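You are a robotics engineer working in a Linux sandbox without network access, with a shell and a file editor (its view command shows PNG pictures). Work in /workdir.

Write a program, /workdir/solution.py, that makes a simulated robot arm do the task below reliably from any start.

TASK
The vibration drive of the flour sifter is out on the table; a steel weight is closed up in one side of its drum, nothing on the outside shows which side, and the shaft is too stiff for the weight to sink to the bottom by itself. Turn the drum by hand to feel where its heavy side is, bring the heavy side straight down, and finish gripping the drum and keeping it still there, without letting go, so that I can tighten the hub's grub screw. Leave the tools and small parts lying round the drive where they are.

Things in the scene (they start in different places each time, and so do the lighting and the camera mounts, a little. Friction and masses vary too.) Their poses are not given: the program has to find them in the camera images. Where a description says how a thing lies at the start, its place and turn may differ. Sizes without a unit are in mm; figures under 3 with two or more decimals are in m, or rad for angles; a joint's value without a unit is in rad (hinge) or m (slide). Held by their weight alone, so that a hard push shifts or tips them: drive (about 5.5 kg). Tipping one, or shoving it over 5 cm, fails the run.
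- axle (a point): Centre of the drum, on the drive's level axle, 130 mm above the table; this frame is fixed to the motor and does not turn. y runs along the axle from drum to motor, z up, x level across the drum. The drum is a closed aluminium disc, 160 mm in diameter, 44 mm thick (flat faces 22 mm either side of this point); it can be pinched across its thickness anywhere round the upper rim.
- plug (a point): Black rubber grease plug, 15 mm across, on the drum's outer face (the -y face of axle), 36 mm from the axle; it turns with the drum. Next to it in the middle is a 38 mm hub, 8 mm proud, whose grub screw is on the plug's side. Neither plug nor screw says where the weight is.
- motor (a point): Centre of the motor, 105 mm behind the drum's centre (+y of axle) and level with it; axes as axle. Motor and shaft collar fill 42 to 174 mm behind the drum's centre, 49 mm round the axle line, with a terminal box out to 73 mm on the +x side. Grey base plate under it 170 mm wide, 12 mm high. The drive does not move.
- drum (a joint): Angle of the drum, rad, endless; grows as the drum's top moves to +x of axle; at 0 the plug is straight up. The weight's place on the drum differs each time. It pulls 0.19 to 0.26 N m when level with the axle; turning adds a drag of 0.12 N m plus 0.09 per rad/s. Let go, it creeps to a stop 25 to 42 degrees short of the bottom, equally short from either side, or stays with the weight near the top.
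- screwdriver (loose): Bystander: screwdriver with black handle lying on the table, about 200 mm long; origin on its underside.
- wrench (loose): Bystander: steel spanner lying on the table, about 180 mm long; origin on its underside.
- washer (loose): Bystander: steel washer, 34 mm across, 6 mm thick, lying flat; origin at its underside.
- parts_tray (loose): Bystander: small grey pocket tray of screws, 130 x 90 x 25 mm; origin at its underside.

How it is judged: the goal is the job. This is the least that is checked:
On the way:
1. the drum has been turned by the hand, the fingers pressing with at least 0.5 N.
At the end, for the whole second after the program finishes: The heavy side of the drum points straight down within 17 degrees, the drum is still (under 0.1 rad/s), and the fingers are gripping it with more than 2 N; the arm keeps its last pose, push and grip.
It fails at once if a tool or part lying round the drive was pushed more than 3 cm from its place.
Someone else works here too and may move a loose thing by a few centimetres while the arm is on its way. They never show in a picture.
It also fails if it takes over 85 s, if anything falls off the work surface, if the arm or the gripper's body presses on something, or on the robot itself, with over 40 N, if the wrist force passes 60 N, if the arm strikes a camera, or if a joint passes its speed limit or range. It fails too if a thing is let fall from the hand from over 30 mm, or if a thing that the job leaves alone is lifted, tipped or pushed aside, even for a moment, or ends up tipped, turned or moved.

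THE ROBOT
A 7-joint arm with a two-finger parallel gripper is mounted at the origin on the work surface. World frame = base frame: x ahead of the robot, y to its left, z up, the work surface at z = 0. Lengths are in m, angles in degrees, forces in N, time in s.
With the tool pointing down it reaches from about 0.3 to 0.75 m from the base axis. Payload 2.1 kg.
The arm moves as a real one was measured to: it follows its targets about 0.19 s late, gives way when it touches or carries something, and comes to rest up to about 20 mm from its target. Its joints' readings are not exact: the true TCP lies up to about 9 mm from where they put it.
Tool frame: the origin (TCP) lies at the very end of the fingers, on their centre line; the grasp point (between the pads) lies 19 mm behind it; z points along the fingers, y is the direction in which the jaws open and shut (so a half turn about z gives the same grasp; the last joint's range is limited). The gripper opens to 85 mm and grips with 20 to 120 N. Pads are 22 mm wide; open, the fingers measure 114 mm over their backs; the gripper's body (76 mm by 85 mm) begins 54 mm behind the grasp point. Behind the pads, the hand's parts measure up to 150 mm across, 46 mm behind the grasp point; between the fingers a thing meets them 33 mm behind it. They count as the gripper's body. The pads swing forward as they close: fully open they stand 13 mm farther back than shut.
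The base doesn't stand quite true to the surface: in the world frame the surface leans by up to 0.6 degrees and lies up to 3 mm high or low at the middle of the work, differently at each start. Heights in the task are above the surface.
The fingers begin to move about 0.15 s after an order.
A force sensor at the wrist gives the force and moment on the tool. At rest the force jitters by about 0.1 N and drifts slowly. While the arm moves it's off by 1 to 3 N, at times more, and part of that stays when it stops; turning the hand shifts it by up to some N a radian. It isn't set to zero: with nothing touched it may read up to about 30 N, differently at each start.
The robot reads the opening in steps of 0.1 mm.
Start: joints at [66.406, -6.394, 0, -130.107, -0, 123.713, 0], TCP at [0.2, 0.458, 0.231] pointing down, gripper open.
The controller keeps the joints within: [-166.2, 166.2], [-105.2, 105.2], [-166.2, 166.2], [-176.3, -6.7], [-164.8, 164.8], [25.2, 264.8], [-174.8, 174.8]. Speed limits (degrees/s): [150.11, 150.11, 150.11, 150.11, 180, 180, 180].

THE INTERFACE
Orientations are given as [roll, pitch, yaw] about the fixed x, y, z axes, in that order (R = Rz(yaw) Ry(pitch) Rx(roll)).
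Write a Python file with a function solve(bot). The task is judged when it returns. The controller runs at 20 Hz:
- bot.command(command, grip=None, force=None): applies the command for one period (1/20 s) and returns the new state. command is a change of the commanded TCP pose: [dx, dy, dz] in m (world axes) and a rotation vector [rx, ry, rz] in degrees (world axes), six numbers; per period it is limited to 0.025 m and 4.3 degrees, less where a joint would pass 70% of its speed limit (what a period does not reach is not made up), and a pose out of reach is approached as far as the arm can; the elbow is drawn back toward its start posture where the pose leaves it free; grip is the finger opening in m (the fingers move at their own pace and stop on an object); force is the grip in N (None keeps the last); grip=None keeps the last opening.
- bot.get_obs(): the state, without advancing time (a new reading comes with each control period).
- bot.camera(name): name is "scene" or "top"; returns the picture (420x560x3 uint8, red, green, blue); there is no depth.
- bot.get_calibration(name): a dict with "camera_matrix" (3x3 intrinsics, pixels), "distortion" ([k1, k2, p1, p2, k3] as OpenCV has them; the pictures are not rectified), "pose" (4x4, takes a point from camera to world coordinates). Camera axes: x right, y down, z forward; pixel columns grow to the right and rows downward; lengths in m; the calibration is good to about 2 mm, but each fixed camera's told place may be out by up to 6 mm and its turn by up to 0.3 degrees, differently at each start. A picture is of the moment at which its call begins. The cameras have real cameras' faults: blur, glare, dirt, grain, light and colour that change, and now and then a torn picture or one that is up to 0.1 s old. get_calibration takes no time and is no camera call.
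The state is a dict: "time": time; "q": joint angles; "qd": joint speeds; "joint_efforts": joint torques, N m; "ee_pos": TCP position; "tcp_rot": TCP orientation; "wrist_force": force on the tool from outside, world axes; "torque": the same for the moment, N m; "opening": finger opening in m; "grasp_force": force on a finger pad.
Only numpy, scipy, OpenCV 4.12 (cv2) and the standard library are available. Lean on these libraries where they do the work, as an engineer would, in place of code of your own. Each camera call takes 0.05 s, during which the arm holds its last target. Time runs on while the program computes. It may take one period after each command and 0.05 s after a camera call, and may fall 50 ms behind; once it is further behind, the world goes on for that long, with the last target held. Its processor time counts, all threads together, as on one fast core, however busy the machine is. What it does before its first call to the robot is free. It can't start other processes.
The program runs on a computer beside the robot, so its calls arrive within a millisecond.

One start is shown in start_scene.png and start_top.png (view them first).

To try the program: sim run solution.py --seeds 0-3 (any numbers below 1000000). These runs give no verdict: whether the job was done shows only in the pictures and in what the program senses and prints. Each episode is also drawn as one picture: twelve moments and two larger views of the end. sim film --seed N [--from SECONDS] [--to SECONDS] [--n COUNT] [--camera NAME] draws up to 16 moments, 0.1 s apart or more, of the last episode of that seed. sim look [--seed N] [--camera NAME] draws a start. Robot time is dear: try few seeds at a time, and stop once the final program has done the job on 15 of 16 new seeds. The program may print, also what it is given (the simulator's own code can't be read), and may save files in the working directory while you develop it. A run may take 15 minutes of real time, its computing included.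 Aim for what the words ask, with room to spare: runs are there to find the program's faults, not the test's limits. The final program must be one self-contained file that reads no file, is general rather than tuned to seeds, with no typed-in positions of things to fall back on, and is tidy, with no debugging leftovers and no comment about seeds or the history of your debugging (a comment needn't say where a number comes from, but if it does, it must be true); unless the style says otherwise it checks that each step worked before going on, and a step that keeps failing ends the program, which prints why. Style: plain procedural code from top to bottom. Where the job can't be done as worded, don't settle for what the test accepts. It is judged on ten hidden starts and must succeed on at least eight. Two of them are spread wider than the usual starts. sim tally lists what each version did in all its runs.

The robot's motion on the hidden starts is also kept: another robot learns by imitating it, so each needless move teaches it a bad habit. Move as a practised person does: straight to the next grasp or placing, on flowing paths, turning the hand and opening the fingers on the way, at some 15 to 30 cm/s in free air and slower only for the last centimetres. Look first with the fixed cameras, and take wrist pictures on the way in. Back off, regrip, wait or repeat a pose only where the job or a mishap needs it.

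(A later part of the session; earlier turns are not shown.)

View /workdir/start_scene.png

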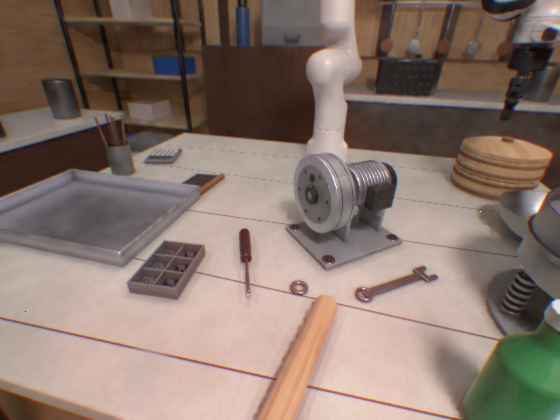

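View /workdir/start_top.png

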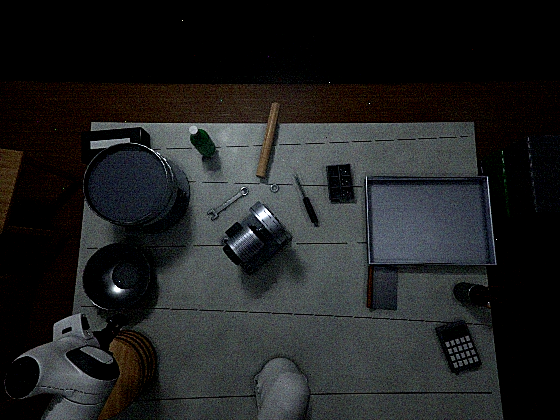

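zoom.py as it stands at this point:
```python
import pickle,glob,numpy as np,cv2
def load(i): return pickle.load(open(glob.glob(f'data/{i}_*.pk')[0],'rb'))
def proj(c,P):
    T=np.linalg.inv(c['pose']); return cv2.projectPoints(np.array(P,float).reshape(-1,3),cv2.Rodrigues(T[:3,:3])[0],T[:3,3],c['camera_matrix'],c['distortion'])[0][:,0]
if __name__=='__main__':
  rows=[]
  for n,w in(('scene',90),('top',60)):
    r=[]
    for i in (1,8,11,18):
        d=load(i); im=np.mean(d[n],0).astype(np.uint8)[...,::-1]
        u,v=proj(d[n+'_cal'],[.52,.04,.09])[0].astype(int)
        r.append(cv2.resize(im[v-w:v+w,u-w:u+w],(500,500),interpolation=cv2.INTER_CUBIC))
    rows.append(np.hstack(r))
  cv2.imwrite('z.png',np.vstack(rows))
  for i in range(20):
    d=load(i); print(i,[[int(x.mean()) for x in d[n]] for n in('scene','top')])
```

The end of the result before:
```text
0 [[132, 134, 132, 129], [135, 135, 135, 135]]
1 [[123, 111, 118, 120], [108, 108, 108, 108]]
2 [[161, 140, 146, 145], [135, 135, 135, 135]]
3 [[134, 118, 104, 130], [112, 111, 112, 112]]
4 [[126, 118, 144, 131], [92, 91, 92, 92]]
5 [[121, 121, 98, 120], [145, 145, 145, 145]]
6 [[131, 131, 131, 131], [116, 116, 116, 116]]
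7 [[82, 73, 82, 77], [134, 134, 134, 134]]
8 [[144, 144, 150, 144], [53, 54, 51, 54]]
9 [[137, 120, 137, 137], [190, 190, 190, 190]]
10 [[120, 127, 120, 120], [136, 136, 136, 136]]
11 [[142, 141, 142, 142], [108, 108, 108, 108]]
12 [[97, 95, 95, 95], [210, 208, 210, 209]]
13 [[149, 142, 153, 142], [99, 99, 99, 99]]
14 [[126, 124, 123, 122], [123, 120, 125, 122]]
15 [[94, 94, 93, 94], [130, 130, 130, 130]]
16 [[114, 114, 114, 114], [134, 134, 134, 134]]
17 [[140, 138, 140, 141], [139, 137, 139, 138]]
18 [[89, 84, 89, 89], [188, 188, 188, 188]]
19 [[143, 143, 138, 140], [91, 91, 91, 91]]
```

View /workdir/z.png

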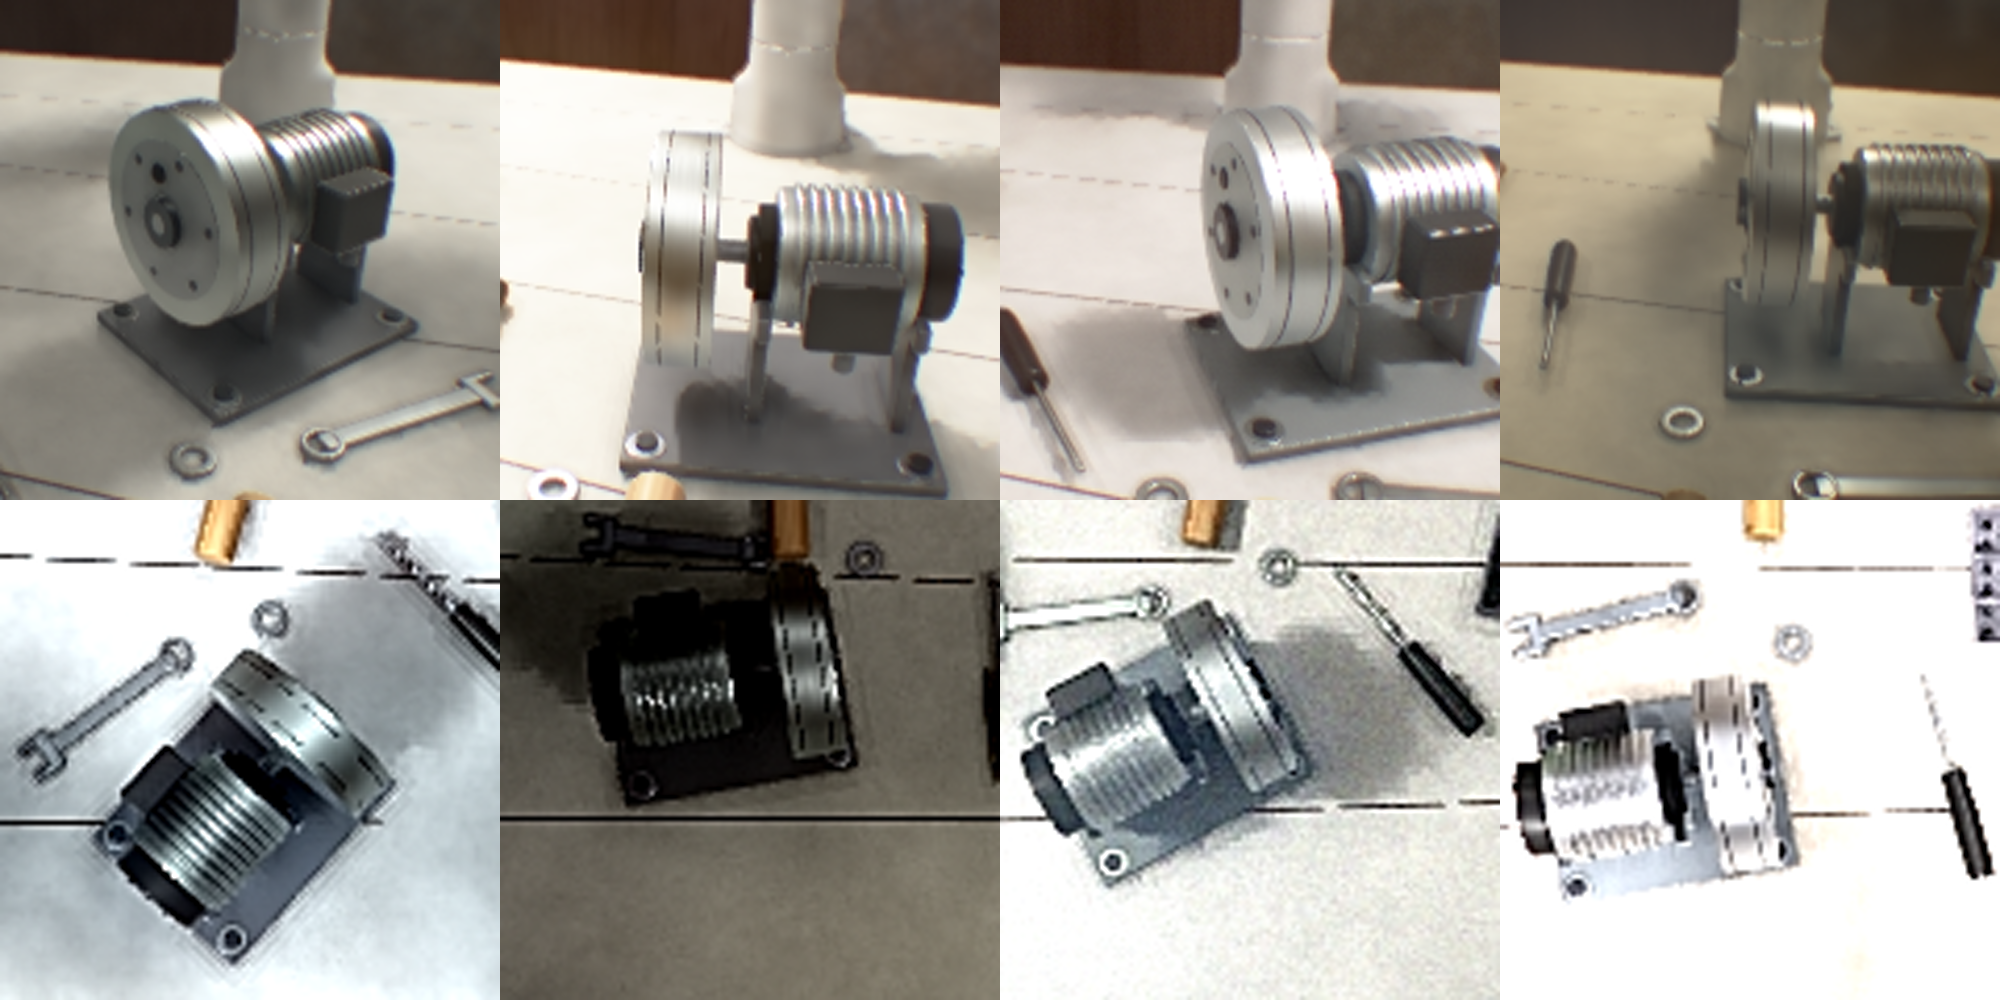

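```bash
cd /workdir; cat > vis.py <<'E'
import numpy as np, cv2
from scipy import ndimage, optimize
from scipy.spatial.transform import Rotation
AXLE_HEIGHT=0.130
# (radius, y from, y to)
CYLINDERS=[(0.080,-0.022,0.022),(0.034,0.042,0.058),(0.048,0.058,0.150),(0.042,0.150,0.174)]
BOXES=[((-0.085,-0.035,-0.130),(0.085,0.175,-0.118)),((0.040,0.080,-0.022),(0.073,0.130,0.022))]
GROOVES=[-0.013,0.013]

def hidden(points, eye):
    ray = eye - points
    ray /= np.linalg.norm(ray, axis=1, keepdims=True)
    probe = points[:, None] + ray[:, None] * np.arange(0.004, 0.25, 0.005)[:, None]
    radius, y = np.hypot(probe[..., 0], probe[..., 2]), probe[..., 1]
    inside = np.zeros(y.shape, bool)
    for r, y0, y1 in CYLINDERS:
        inside |= (radius < r - 0.0003) & (y > y0) & (y < y1)
    for lo, hi in BOXES:
        inside |= ((probe > lo) & (probe < hi)).all(axis=2)
    return inside.any(axis=1)

def visible_edges(eye, spacing):
    points, tangents = [], []
    def line(a, b):
        a, b = np.array(a), np.array(b)
        length = np.linalg.norm(b - a)
        n = max(1, round(length / spacing))
        points.append(a + np.outer((np.arange(n) + 0.5) / n, b - a))
        tangents.append(np.tile((b - a) / length, (n, 1)))
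    def circle(r, y):
        a = np.arange(0, 2 * np.pi, spacing / r)
        points.append(np.c_[r * np.sin(a), np.full(len(a), y), r * np.cos(a)])
        tangents.append(np.c_[np.cos(a), 0 * a, -np.sin(a)])
    for r, y0, y1 in CYLINDERS:
        circle(r, y0)
        circle(r, y1)
        for side in (-1, 1):
            a = np.arctan2(eye[0], eye[2]) + side * np.arccos(r / np.hypot(eye[0], eye[2]))
            line((r * np.sin(a), y0, r * np.cos(a)), (r * np.sin(a), y1, r * np.cos(a)))
    for lo, hi in BOXES:
        for axis in range(3):
            u, v = (axis + 1) % 3, (axis + 2) % 3
            for cu in (lo[u], hi[u]):
                for cv in (lo[v], hi[v]):
                    a = np.zeros(3); a[u], a[v], a[axis] = cu, cv, lo[axis]
                    b = a.copy(); b[axis] = hi[axis]
                    line(a, b)
    points, tangents = np.vstack(points), np.vstack(tangents)
    seen = ~hidden(points, eye)
    return points[seen], tangents[seen]

def frame(pose):
    c,s=np.cos(pose[2]),np.sin(pose[2])
    return np.array([pose[0],pose[1],AXLE_HEIGHT]), np.array([[c,-s,0],[s,c,0],[0,0,1]])

def make_view(pictures, cal):
    grey=np.median([cv2.cvtColor(p,cv2.COLOR_RGB2GRAY) for p in pictures],axis=0).astype(np.float32)
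    grey=cv2.undistort(grey,cal['camera_matrix'],cal['distortion'])
    grey=cv2.GaussianBlur(grey,(0,0),0.7)
    gx,gy=cv2.Scharr(grey,-1,1,0)/32,cv2.Scharr(grey,-1,0,1)/32
    size=np.hypot(gx,gy)
    scale=size+0.7*cv2.GaussianBlur(size,(0,0),6)+1.5*np.median(size)+0.5
    ang=np.arctan2(gy,gx)
    bins=np.arange(12)*np.pi/12
    maps=np.array([size/scale*np.cos(ang-b)**8 for b in bins],np.float32)
    coarse=np.array([cv2.GaussianBlur(m,(0,0),2.0)-cv2.GaussianBlur(m,(0,0),8.0) for m in maps])
    return dict(eye=cal['pose'][:3,3],P=cal['camera_matrix']@np.linalg.inv(cal['pose'])[:3],fine=maps,coarse=coarse,grey=grey)

def project(view,pts):
    h=pts@view['P'][:,:3].T+view['P'][:,3]
    return h[...,:2]/h[...,2:]

def template(view,pose,spacing):
    o,R=frame(pose)
    p,t=visible_edges((view['eye']-o)@R,spacing)
    w=p@R.T+o
    d=project(view,w+0.001*t@R.T)-project(view,w)
    b=np.round(np.arctan2(d[:,0],-d[:,1])/np.pi*12).astype(int)%12
    wt=np.linalg.norm(d,axis=1)
    return p,b,wt/wt.sum()

def grid_score(view,pose,shifts):
    p,b,wt=template(view,pose,0.016)
    o,R=frame(pose)
    h=((p@R.T+o)@view['P'][:,:3].T+view['P'][:,3]).astype(np.float32)
    d=(shifts@view['P'][:,:2].T).astype(np.float32)
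    z=h[:,2]+d[:,2:]
    u=np.clip((h[:,0]+d[:,:1])/z+.5,0,559).astype(int); v=np.clip((h[:,1]+d[:,1:2])/z+.5,0,419).astype(int)
    return view['coarse'][b,v,u]@wt

def fit_score(view,tpl,pose,layer):
    p,b,wt=tpl
    o,R=frame(pose)
    uv=project(view,p@R.T+o)
    return ndimage.map_coordinates(view[layer],[b,uv[:,1],uv[:,0]],order=1)@wt

def refine(views,pose,layer,step):
    tpls=[template(v,pose,0.006) for v in views]
    r=optimize.minimize(lambda x:-sum(fit_score(v,t,x,layer) for v,t in zip(views,tpls)),pose,method='Nelder-Mead',
        options=dict(initial_simplex=np.vstack([pose,pose+np.diag([step,step,10*step])]),xatol=step/10,fatol=1e-3))
    return r.x,-r.fun

def locate(views):
    shifts=np.mgrid[-.2:.201:.01,-.25:.251:.01].reshape(2,-1).T
    c=[]
    for yaw in np.radians(np.arange(-180,180,10)):
        pose=np.array([.53,0,yaw])
        s=sum(grid_score(v,pose,shifts) for v in views)
        i=s.argmax(); c.append((s[i],pose+np.r_[shifts[i],0]))
    c.sort(key=lambda a:-a[0])
    out=[]
    for s,p in c[:5]:
        p,_=refine(views,p,'coarse',.006)
        out.append(refine(views,p,'fine',.002))
    out.sort(key=lambda a:-a[1])
    return out,c
E
cat > tv.py <<'E'
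from vis import *; from zoom import load; import time,pickle,sys
tiles={0:[],1:[]};poses={}
for i in range(20):
    d=load(i);t=time.process_time()
    views=[make_view(d[n][:3],d[n+'_cal']) for n in('scene','top')]
    out,c=locate(views);p=out[0][0];poses[i]=p
    t=time.process_time()-t
    sep=[refine([v],p,'fine',.002) for v in views]
    print(i,p[:2].round(4),np.degrees(p[2]).round(1),[round(o[1],2) for o in out],[(round(a[0],2),int(np.degrees(a[1][2]))) for a in c[:4]],'%.2fs'%t,[(((s[0]-p)*[1e3,1e3,57.3]).round(1),round(s[1],2)) for s in sep])
    for k,(v,w) in enumerate(zip(views,(80,50))):
        o,R=frame(p);u0,v0=(project(v,o+R@[0,.07,-.04])-w).astype(int);S=480/(2*w)
        im=cv2.cvtColor(cv2.resize(v['grey'][v0:v0+2*w,u0:u0+2*w],(480,480),interpolation=cv2.INTER_CUBIC).clip(0,255).astype(np.uint8),cv2.COLOR_GRAY2BGR)
        for q in project(v,template(v,p,.005)[0]@R.T+o): cv2.circle(im,tuple(((q-[u0,v0]+.5)*S).astype(int).tolist()),1,(0,0,255),-1)
        tiles[k].append(im)
pickle.dump(poses,open('poses.pk','wb'))
cv2.imwrite('z.png',np.vstack([np.hstack([tiles[k][i] for i in ids]) for ids in((1,8,11,18),(0,7,9,12)) for k in(0,1)]))
E
OMP_NUM_THREADS=1 python3 tv.py | sed 's/np.float64//g;s/array//g'
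```

View /workdir/z.png

```text
0 [ 0.5984 -0.0331] 50.2 [(0.77), (0.77), (0.77), (0.46), (0.33)] [((0.24), 50), ((0.14), 40), ((0.11), -130), ((0.11), 59)] 1.54s [(([-4.2, -0.3, -0.1]), (0.42)), (([3. , 2.1, 0.5]), (0.45))]
1 [0.532  0.0011] 48.5 [(0.72), (0.69), (0.65), (0.44), (0.42)] [((0.18), 50), ((0.13), 40), ((0.09), 59), ((0.09), -40)] 1.40s [(([10.5, -6.1,  0.3]), (0.4)), (([-1. , -0.5, -0.2]), (0.49))]
2 [ 0.577 -0.012] 43.6 [(0.74), (0.74), (0.73), (0.41), (0.4)] [((0.2), 40), ((0.16), 50), ((0.1), 29), ((0.09), 140)] 1.38s [(([ 7.9,  4.8, -0.9]), (0.39)), (([-0.2, -1.2,  0.1]), (0.43))]
3 [ 0.567  -0.0145] 24.9 [(0.78), (0.78), (0.78), (0.41), (0.34)] [((0.2), 29), ((0.19), 20), ((0.11), 10), ((0.09), 119)] 1.21s [(([-4.8,  0.3, -0.5]), (0.41)), (([ 2.3, -0.4, -0.7]), (0.43))]
4 [0.5116 0.0307] 41.7 [(0.89), (0.89), (0.89), (0.47), (0.47)] [((0.27), 40), ((0.16), 50), ((0.1), 29), ((0.1), -140)] 1.19s [(([-1.1,  0.1,  0.1]), (0.44)), (([ 0.5,  0.2, -0.2]), (0.46))]
5 [ 0.5131 -0.024 ] 18.6 [(0.89), (0.89), (0.89), (0.52), (0.52)] [((0.22), 20), ((0.17), 10), ((0.13), -160), ((0.11), 29)] 1.26s [(([ 1.3, -0.8,  0.5]), (0.4)), (([-0.9,  0.6, -0.2]), (0.5))]
6 [ 0.5229 -0.0642] 23.1 [(0.83), (0.83), (0.83), (0.5), (0.46)] [((0.2), 20), ((0.17), 29), ((0.11), 10), ((0.1), -160)] 1.25s [(([-0.7, -0.9,  0.3]), (0.4)), (([ 0.3,  1.7, -0.1]), (0.45))]
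7 [0.5095 0.0353] 45.3 [(0.87), (0.87), (0.87), (0.5), (0.41)] [((0.22), 50), ((0.22), 40), ((0.1), -130), ((0.1), 140)] 1.23s [(([-2.3,  0.9, -1.1]), (0.44)), (([-0.3, -4.1, -1.4]), (0.5))]
8 [0.5933 0.0018] 11.5 [(0.72), (0.72), (0.5), (0.43), (0.39)] [((0.16), 10), ((0.11), -80), ((0.1), 20), ((0.08), -180)] 1.24s [(([ 8.2,  2.6, -1.3]), (0.39)), (([-0.8, -1.9, -0.8]), (0.44))]
9 [0.5224 0.0453] 9.3 [(0.66), (0.66), (0.66), (0.37), (0.32)] [((0.14), 10), ((0.13), 0), ((0.11), 20), ((0.08), -180)] 1.24s [(([-1.3, -0.6,  0.2]), (0.39)), (([4.3, 1.3, 0.6]), (0.31))]
10 [0.4635 0.1429] 24.5 [(0.81), (0.81), (0.81), (0.46), (0.46)] [((0.17), 20), ((0.15), 29), ((0.08), -160), ((0.08), 10)] 1.22s [(([-2.4,  1.8, -1. ]), (0.39)), (([-0.5, -1.7, -0.1]), (0.45))]
11 [0.5622 0.0532] 26.2 [(0.76), (0.76), (0.76), (0.5), (0.41)] [((0.19), 29), ((0.14), 20), ((0.11), -150), ((0.09), -170)] 1.15s [(([-3.2, -1.8,  1.5]), (0.41)), (([3.8, 2.2, 1.5]), (0.45))]
12 [0.5432 0.0101] 21.5 [(0.47), (0.47), (0.47), (0.35), (0.35)] [((0.15), 20), ((0.1), 29), ((0.1), 10), ((0.08), -160)] 1.22s [(([ 5.4, -0.9,  0.2]), (0.37)), (([-6.2,  5.3, -0.2]), (0.26))]
13 [ 0.5276 -0.0713] 39.6 [(0.68), (0.67), (0.67), (0.41), (0.37)] [((0.19), 40), ((0.11), 50), ((0.11), 29), ((0.08), -140)] 1.17s [(([10. , -1.2,  1.1]), (0.37)), (([0.1, 1.7, 1.5]), (0.43))]
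14 [ 0.5787 -0.0479] 39.6 [(0.85), (0.85), (0.85), (0.47), (0.34)] [((0.25), 40), ((0.11), 50), ((0.11), -140), ((0.1), 29)] 1.17s [(([ 2.1, -0.7,  0.8]), (0.42)), (([-0.2,  2.5,  0.4]), (0.47))]
15 [0.4714 0.0748] 36.2 [(0.81), (0.81), (0.81), (0.51), (0.42)] [((0.19), 40), ((0.18), 29), ((0.11), 50), ((0.1), -150)] 1.15s [(([ 5.5,  1.2, -1. ]), (0.38)), (([-0.6, -0.3,  0.3]), (0.48))]
16 [ 0.5122 -0.0405] 15.4 [(0.67), (0.67), (0.53), (0.5), (0.5)] [((0.16), 20), ((0.15), 10), ((0.11), -80), ((0.09), -70)] 1.24s [(([-0.8,  2.7, -1. ]), (0.3)), (([-0.9, -3.3, -0.6]), (0.47))]
17 [ 0.5457 -0.0188] 46.2 [(0.78), (0.78), (0.49), (0.49), (0.41)] [((0.22), 50), ((0.18), 40), ((0.12), -130), ((0.09), 90)] 1.26s [(([ 8.3, -0.2,  1.3]), (0.46)), (([-1.2,  2.7,  1. ]), (0.5))]
18 [0.5045 0.0535] 8.5 [(0.77), (0.77), (0.77), (0.5), (0.34)] [((0.2), 10), ((0.14), 0), ((0.12), 20), ((0.1), -170)] 1.39s [(([ 4. , -0. ,  1.2]), (0.36)), (([-1.2, -0.1,  0. ]), (0.43))]
19 [0.5587 0.059 ] 34.3 [(0.85), (0.85), (0.85), (0.54), (0.54)] [((0.21), 29), ((0.19), 40), ((0.11), -150), ((0.11), -140)] 1.28s [(([-1.9, -0.3,  0.2]), (0.43)), (([3.3, 2.9, 0.4]), (0.48))]
```

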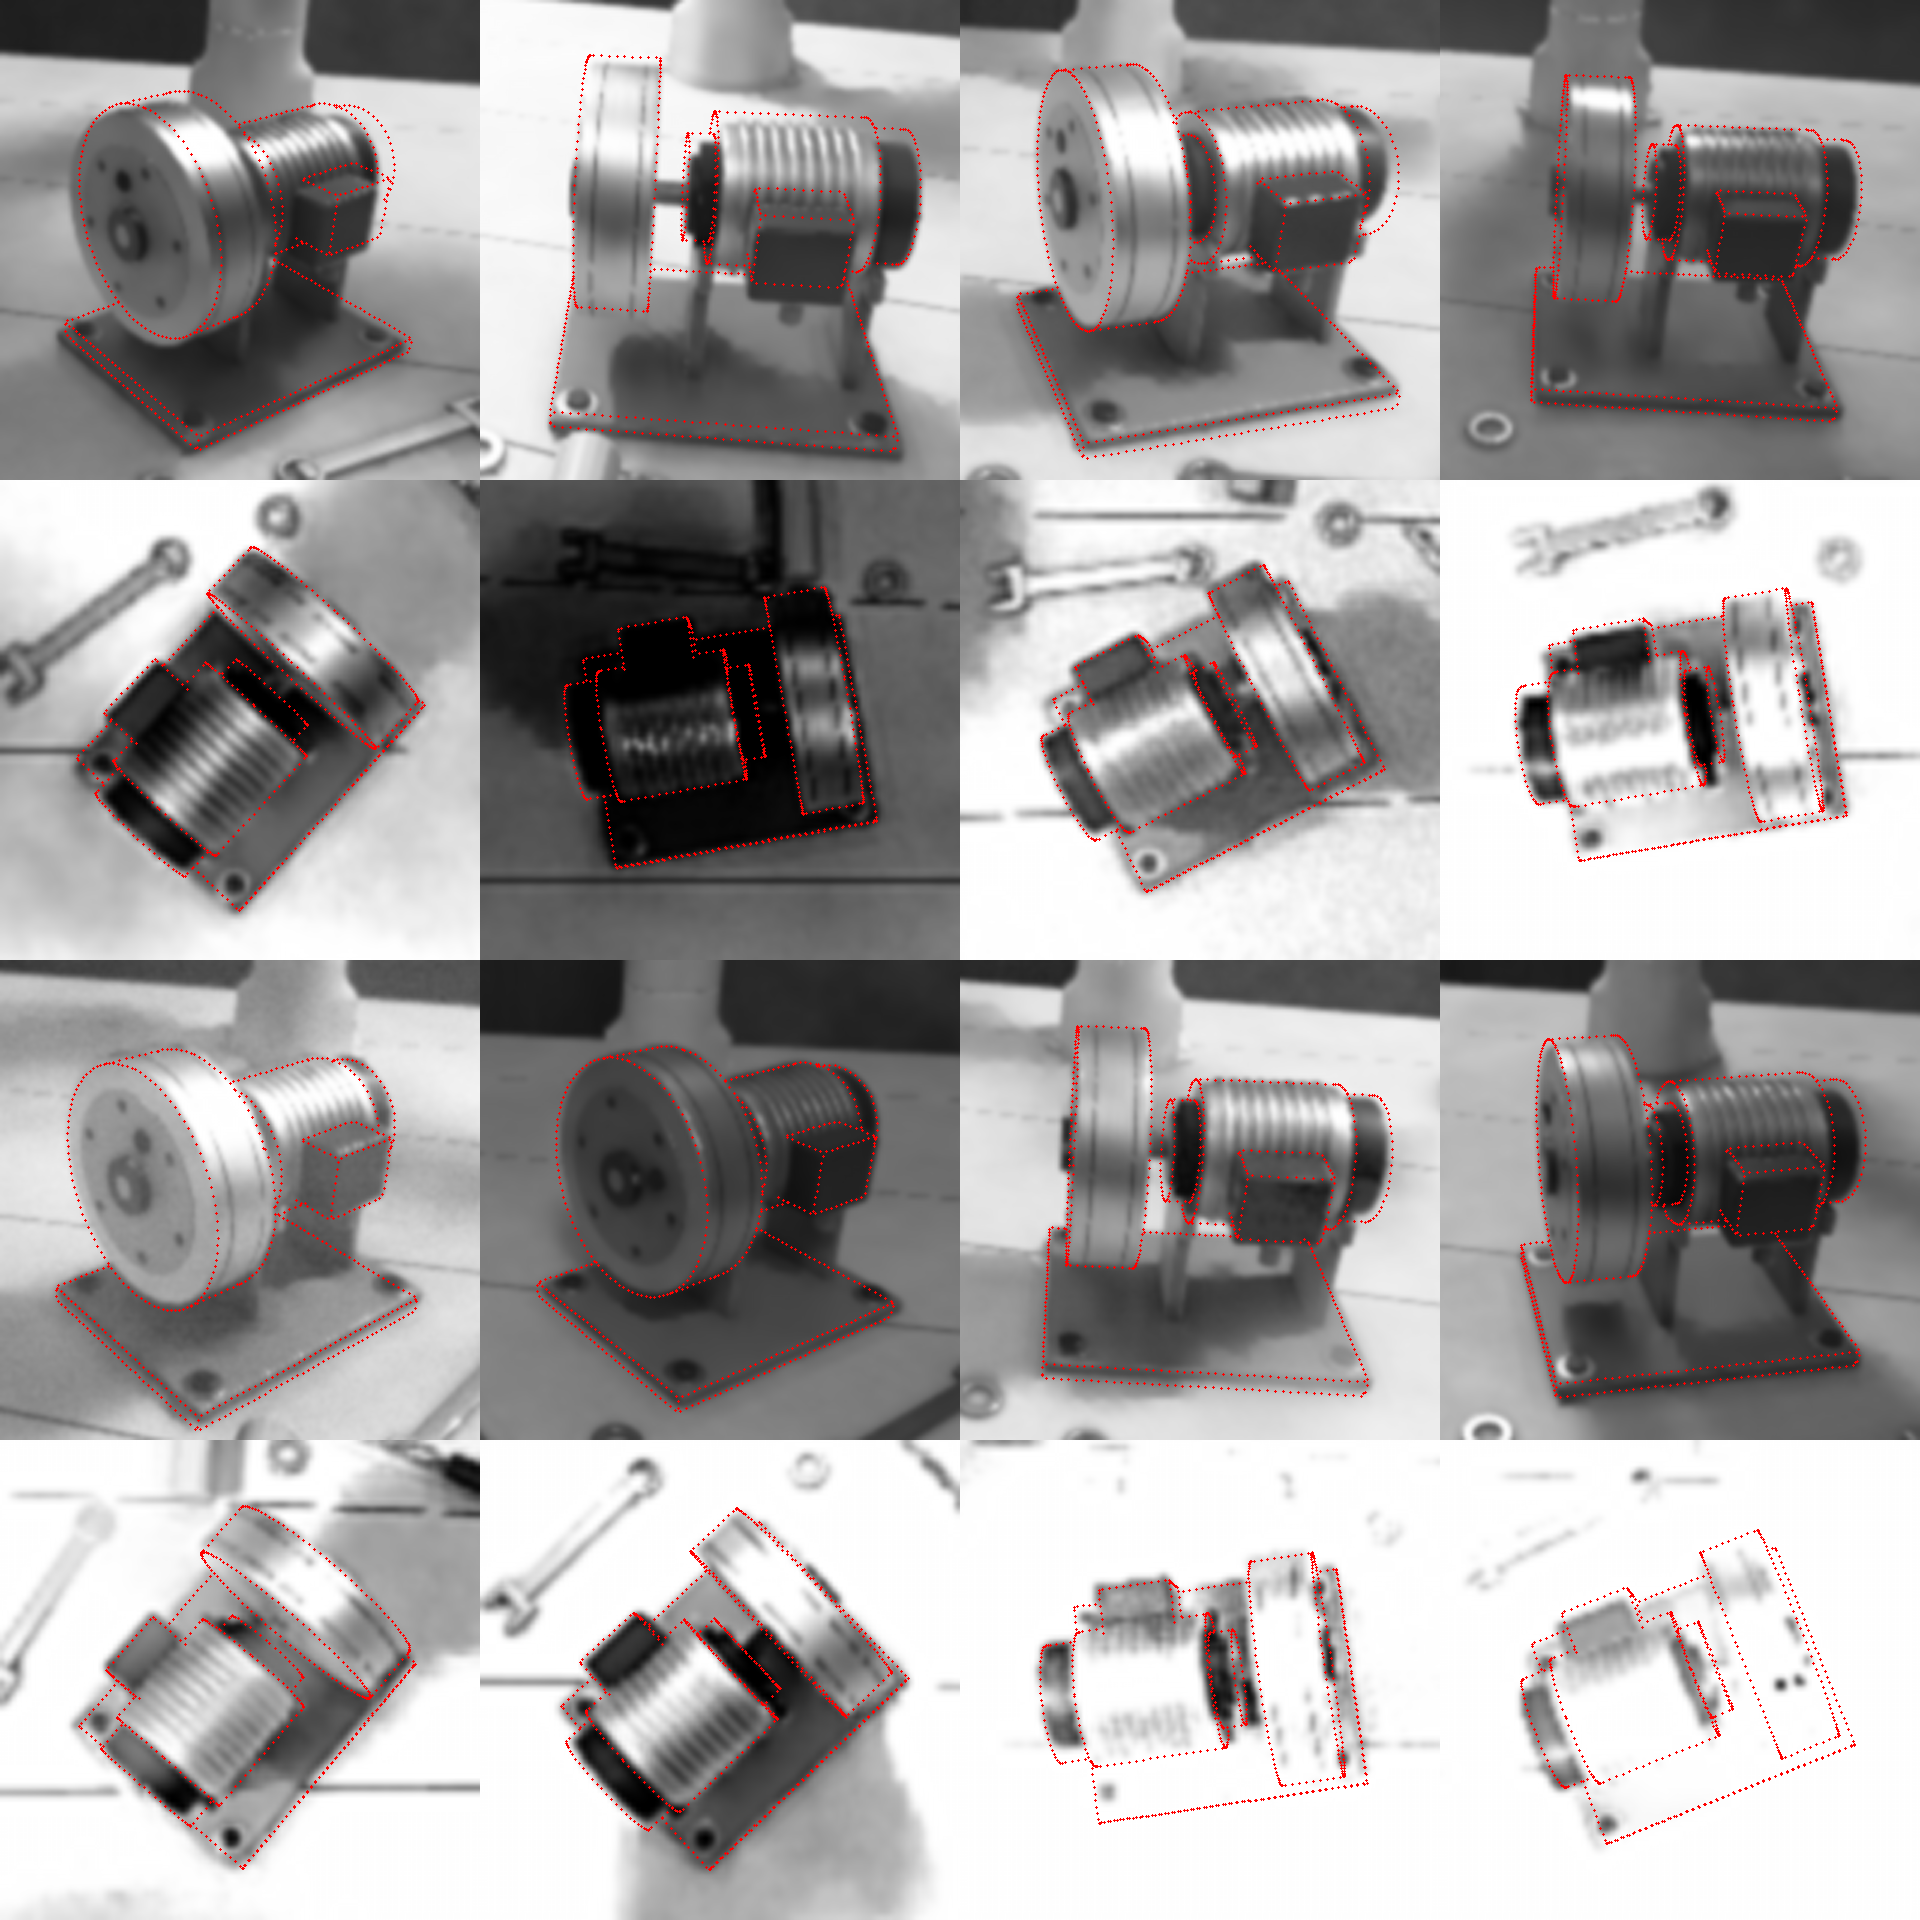

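```bash
cd /workdir; cat > dims.py <<'E'
import vis; from vis import *; from zoom import load; import pickle
poses=pickle.load(open('poses.pk','rb'))
V=[[make_view(load(i)[n][:3],load(i)[n+'_cal']) for n in('scene','top')] for i in range(20)]
P=[[poses[i].copy(),poses[i].copy()] for i in range(20)]
x=dict(cr=.034,c0=.042,m0=.058,mr=.048,m1=.150,er=.042,p0=-.035,p1=.175,b0=.080,b1=.130,bl=-.022,bh=.022)
def setm(x):
    vis.CYLINDERS[:]=[(0.080,-0.022,0.022),(x['cr'],x['c0'],x['m0']),(x['mr'],x['m0'],x['m1']),(x['er'],x['m1'],0.174)]
    vis.BOXES[:]=[((-0.085,x['p0'],-0.130),(0.085,x['p1'],-0.118)),((0.040,x['b0'],x['bl']),(0.073,x['b1'],x['bh']))]
def tot(): return sum(fit_score(V[i][k],template(V[i][k],P[i][k],.006),P[i][k],'fine') for i in range(20) for k in(0,1))/40
for it in range(3):
    setm(x)
    for i in range(20):
        for k in(0,1): P[i][k]=refine([V[i][k]],P[i][k],'fine',.002)[0]
    for n in x:
        c=x[n]+np.array([-4,-2,-1,0,1,2,4])*1e-3; s=[]
        for v in c: setm({**x,n:v}); s.append(tot())
        x[n]=round(c[np.argmax(s)],4)
    setm(x);D=np.array([(p[0]-p[1])*[1e3,1e3,57.3] for p in P]);print({k:float(v) for k,v in x.items()},tot(),D.mean(0),D.std(0))
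E
time python3 dims.py
cat > exp1_body.py <<'E'
import pickle
def solve(bot):
    log=[];tag=['']
    views=[make_view([bot.camera(n) for _ in range(2)],bot.get_calibration(n)) for n in('scene','top')]
    p=locate(views)[0][0][0]
    p=np.mean([refine([v],p,'fine',.002)[0] for v in views],0)
    c,A=frame(p); print(p)
    o=bot.get_obs()
    cur=[o['ee_pos'].copy(),Rotation.from_euler('xyz',o['tcp_rot'],degrees=True)]
    def step(pos,rot,grip=None,force=None):
        o=bot.command(np.r_[pos-cur[0],(rot*cur[1].inv()).as_rotvec(degrees=True)],grip,force)
        cur[:]=[pos,rot]; log.append(dict(o,tag=tag[0],cp=pos,cr=rot.as_rotvec())); return o
    def hand(phi,r=.056,up=0):
        Rr=Rotation.from_matrix(A)*Rotation.from_rotvec([0,phi,0])
        return c+Rr.apply([0,0,r])+[0,0,up],Rr*Rotation.from_euler('x',np.pi)
    def sm(T): 
        s=np.arange(1,int(T*20)+1)/int(T*20); return s*s*(3-2*s)
    def move(pos,rot,T,grip=None):
        p0,r0=cur; d=(rot*r0.inv()).as_rotvec()
        for s in sm(T): step(p0+(pos-p0)*s,Rotation.from_rotvec(d*s)*r0,grip)
    def wait(T,grip=None,force=None):
        for _ in range(int(T*20)): step(*cur,grip,force)
    def arc(a,b,T,up=0):
        for s in sm(T): step(*hand(np.radians(a+(b-a)*s),up=up))
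    pics=[]
    def pic(): pics.append((bot.get_obs()['time'],bot.camera('scene')))
    tag[0]='go';move(np.r_[cur[0][:2]*.7+c[:2]*.3,.29],cur[1],1.0); move(*hand(0,up=.06),2.0);wait(1)
    tag[0]='air'
    for a,b in((0,-45),(-45,30),(30,0)): arc(a,b,abs(a-b)/25,.06); wait(.8)
    tag[0]='down';move(*hand(0),1.2,.075);wait(1);pic()
    tag[0]='open'
    for a,b in((0,-45),(-45,30),(30,0)): arc(a,b,abs(a-b)/25); wait(.8)
    tag[0]='close';wait(1.5,0.0,30);pic()
    tag[0]='grip'
    for a,b in((0,-45),(-45,30),(30,0)): arc(a,b,abs(a-b)/25); wait(.8);pic()
    tag[0]='rel';wait(1.5,.07);pic()
    pickle.dump(dict(log=log,p=p,pics=pics,cal=bot.get_calibration('scene')),open('exp_%d.pk'%(p[0]*1000),'wb'))
E
cat vis.py exp1_body.py > exp1.py; sim run exp1.py --seeds 4; ls . pics
```

```text
{'cr': 0.032, 'c0': 0.043, 'm0': 0.06, 'mr': 0.046, 'm1': 0.149, 'er': 0.038, 'p0': -0.035, 'p1': 0.179, 'b0': 0.079, 'b1': 0.13, 'bl': -0.026, 'bh': 0.018} 0.4400212478038964 [ 1.83245609 -0.45665987 -0.04621824] [6.44836018 3.67353686 0.60845373]
{'cr': 0.032, 'c0': 0.045, 'm0': 0.06, 'mr': 0.046, 'm1': 0.149, 'er': 0.038, 'p0': -0.035, 'p1': 0.179, 'b0': 0.079, 'b1': 0.13, 'bl': -0.025, 'bh': 0.018} 0.44641356263841897 [ 1.66479972 -0.15826006 -0.24763934] [7.56090886 3.82507168 0.55811032]
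{'cr': 0.032, 'c0': 0.045, 'm0': 0.06, 'mr': 0.046, 'm1': 0.149, 'er': 0.038, 'p0': -0.035, 'p1': 0.179, 'b0': 0.079, 'b1': 0.131, 'bl': -0.025, 'bh': 0.018} 0.4467891265626217 [ 1.69762921 -0.13027478 -0.27674596] [7.6445398  3.79761672 0.56459472]
seed 4: ran (37.37 s, 1.17 s of it while the program computed)
  peaks (forces smoothed over 0.04 s; joint_speed as a share of its limit): {'wrist_N': 9.31, 'joint_speed': 0.7}
  printed:
    [ 0.56571389 -0.01457903  0.42349711]
seed 4 drawn, picture: /workdir/pics/film_21_4.png
1 run
.:
data
dims.py
exp1.py
exp1_body.py
exp_565.pk
grab.py
pics
poses.pk
sheet.py
sheet_scene.png
sheet_top.png
start_scene.png
start_top.png
tv.py
vis.py
z.png
zoom.py

pics:
film_21_4.png

real	0m55.049s
user	0m54.558s
sys	0m1.264s
```

```bash
cd /workdir; cat > pl.py <<'E'
import numpy as np,cv2
def plot(panels,t,fn,W=1800,H=230,marks=()):
    out=[]
    for name,Y in panels:
        Y=np.array(Y,float).reshape(len(t),-1);im=np.full((H,W,3),255,np.uint8)
        lo,hi=np.nanmin(Y),np.nanmax(Y);pad=(hi-lo)*.05+1e-9;lo-=pad;hi+=pad
        X=((t-t[0])/(t[-1]-t[0])*(W-70)+60)
        st=10**np.floor(np.log10((hi-lo)/2)); st*=2 if (hi-lo)/st>10 else 1
        for g in np.arange(np.ceil(lo/st)*st,hi,st):
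            y=int((hi-g)/(hi-lo)*H);cv2.line(im,(60,y),(W,y),(215,)*3);cv2.putText(im,'%.3g'%round(g,6),(2,y+4),0,.4,(0,0,0))
        for g in np.arange(np.ceil(t[0]),t[-1],2):
            x=int(np.interp(g,t,X));cv2.line(im,(x,0),(x,H),(230,)*3);cv2.putText(im,'%d'%g,(x,H-3),0,.4,(0,0,0))
        for k in range(Y.shape[1]):
            cv2.polylines(im,[np.c_[X,(hi-Y[:,k])/(hi-lo)*H].astype(np.int32)],False,[(0,0,220),(0,150,0),(220,0,0),(0,0,0),(200,0,200),(0,160,200),(150,150,0)][k],1,cv2.LINE_AA)
        cv2.putText(im,name,(70,14),0,.5,(0,0,0));im[-1]=0;out.append(im)
    cv2.imwrite(fn,np.vstack(out))
E
cat > an.py <<'E'
import pickle,sys;from pl import *;from vis import *
d=pickle.load(open(sys.argv[1],'rb'));L=d['log'];c,A=frame(d['p'])
g=lambda k:np.array([l[k] for l in L]);t=g('time')
R=Rotation.from_euler('xyz',g('tcp_rot'),degrees=True);z=-R.apply([0,0,1])@A;phi=np.degrees(np.arctan2(z[:,0],z[:,2]))
zc=-Rotation.from_rotvec(g('cr')).apply([0,0,1])@A;phic=np.degrees(np.arctan2(zc[:,0],zc[:,2]))
F=(g('wrist_force')-L[0]['wrist_force']);M=(g('torque')-L[0]['torque'])
tau=(M+np.cross(g('ee_pos')-c,F))@A[:,1]
re=(R*Rotation.from_rotvec(g('cr')).inv()).as_rotvec(degrees=True)@A
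plot([('phi',np.c_[phi,phic]),('poserr mm',((g('ee_pos')-g('cp'))@A*1e3).clip(-25,25)),('roterr',re.clip(-6,6)),('F axle frame',F@A),('F tool',R.inv().apply(F)),('M',M@A),('tau',tau),('open,grasp',np.c_[g('opening')*1e3,g('grasp_force')])],t,'z.png')
E
python3 an.py exp_565.pk
```

View /workdir/z.png

View /workdir/pics/film_21_4.png

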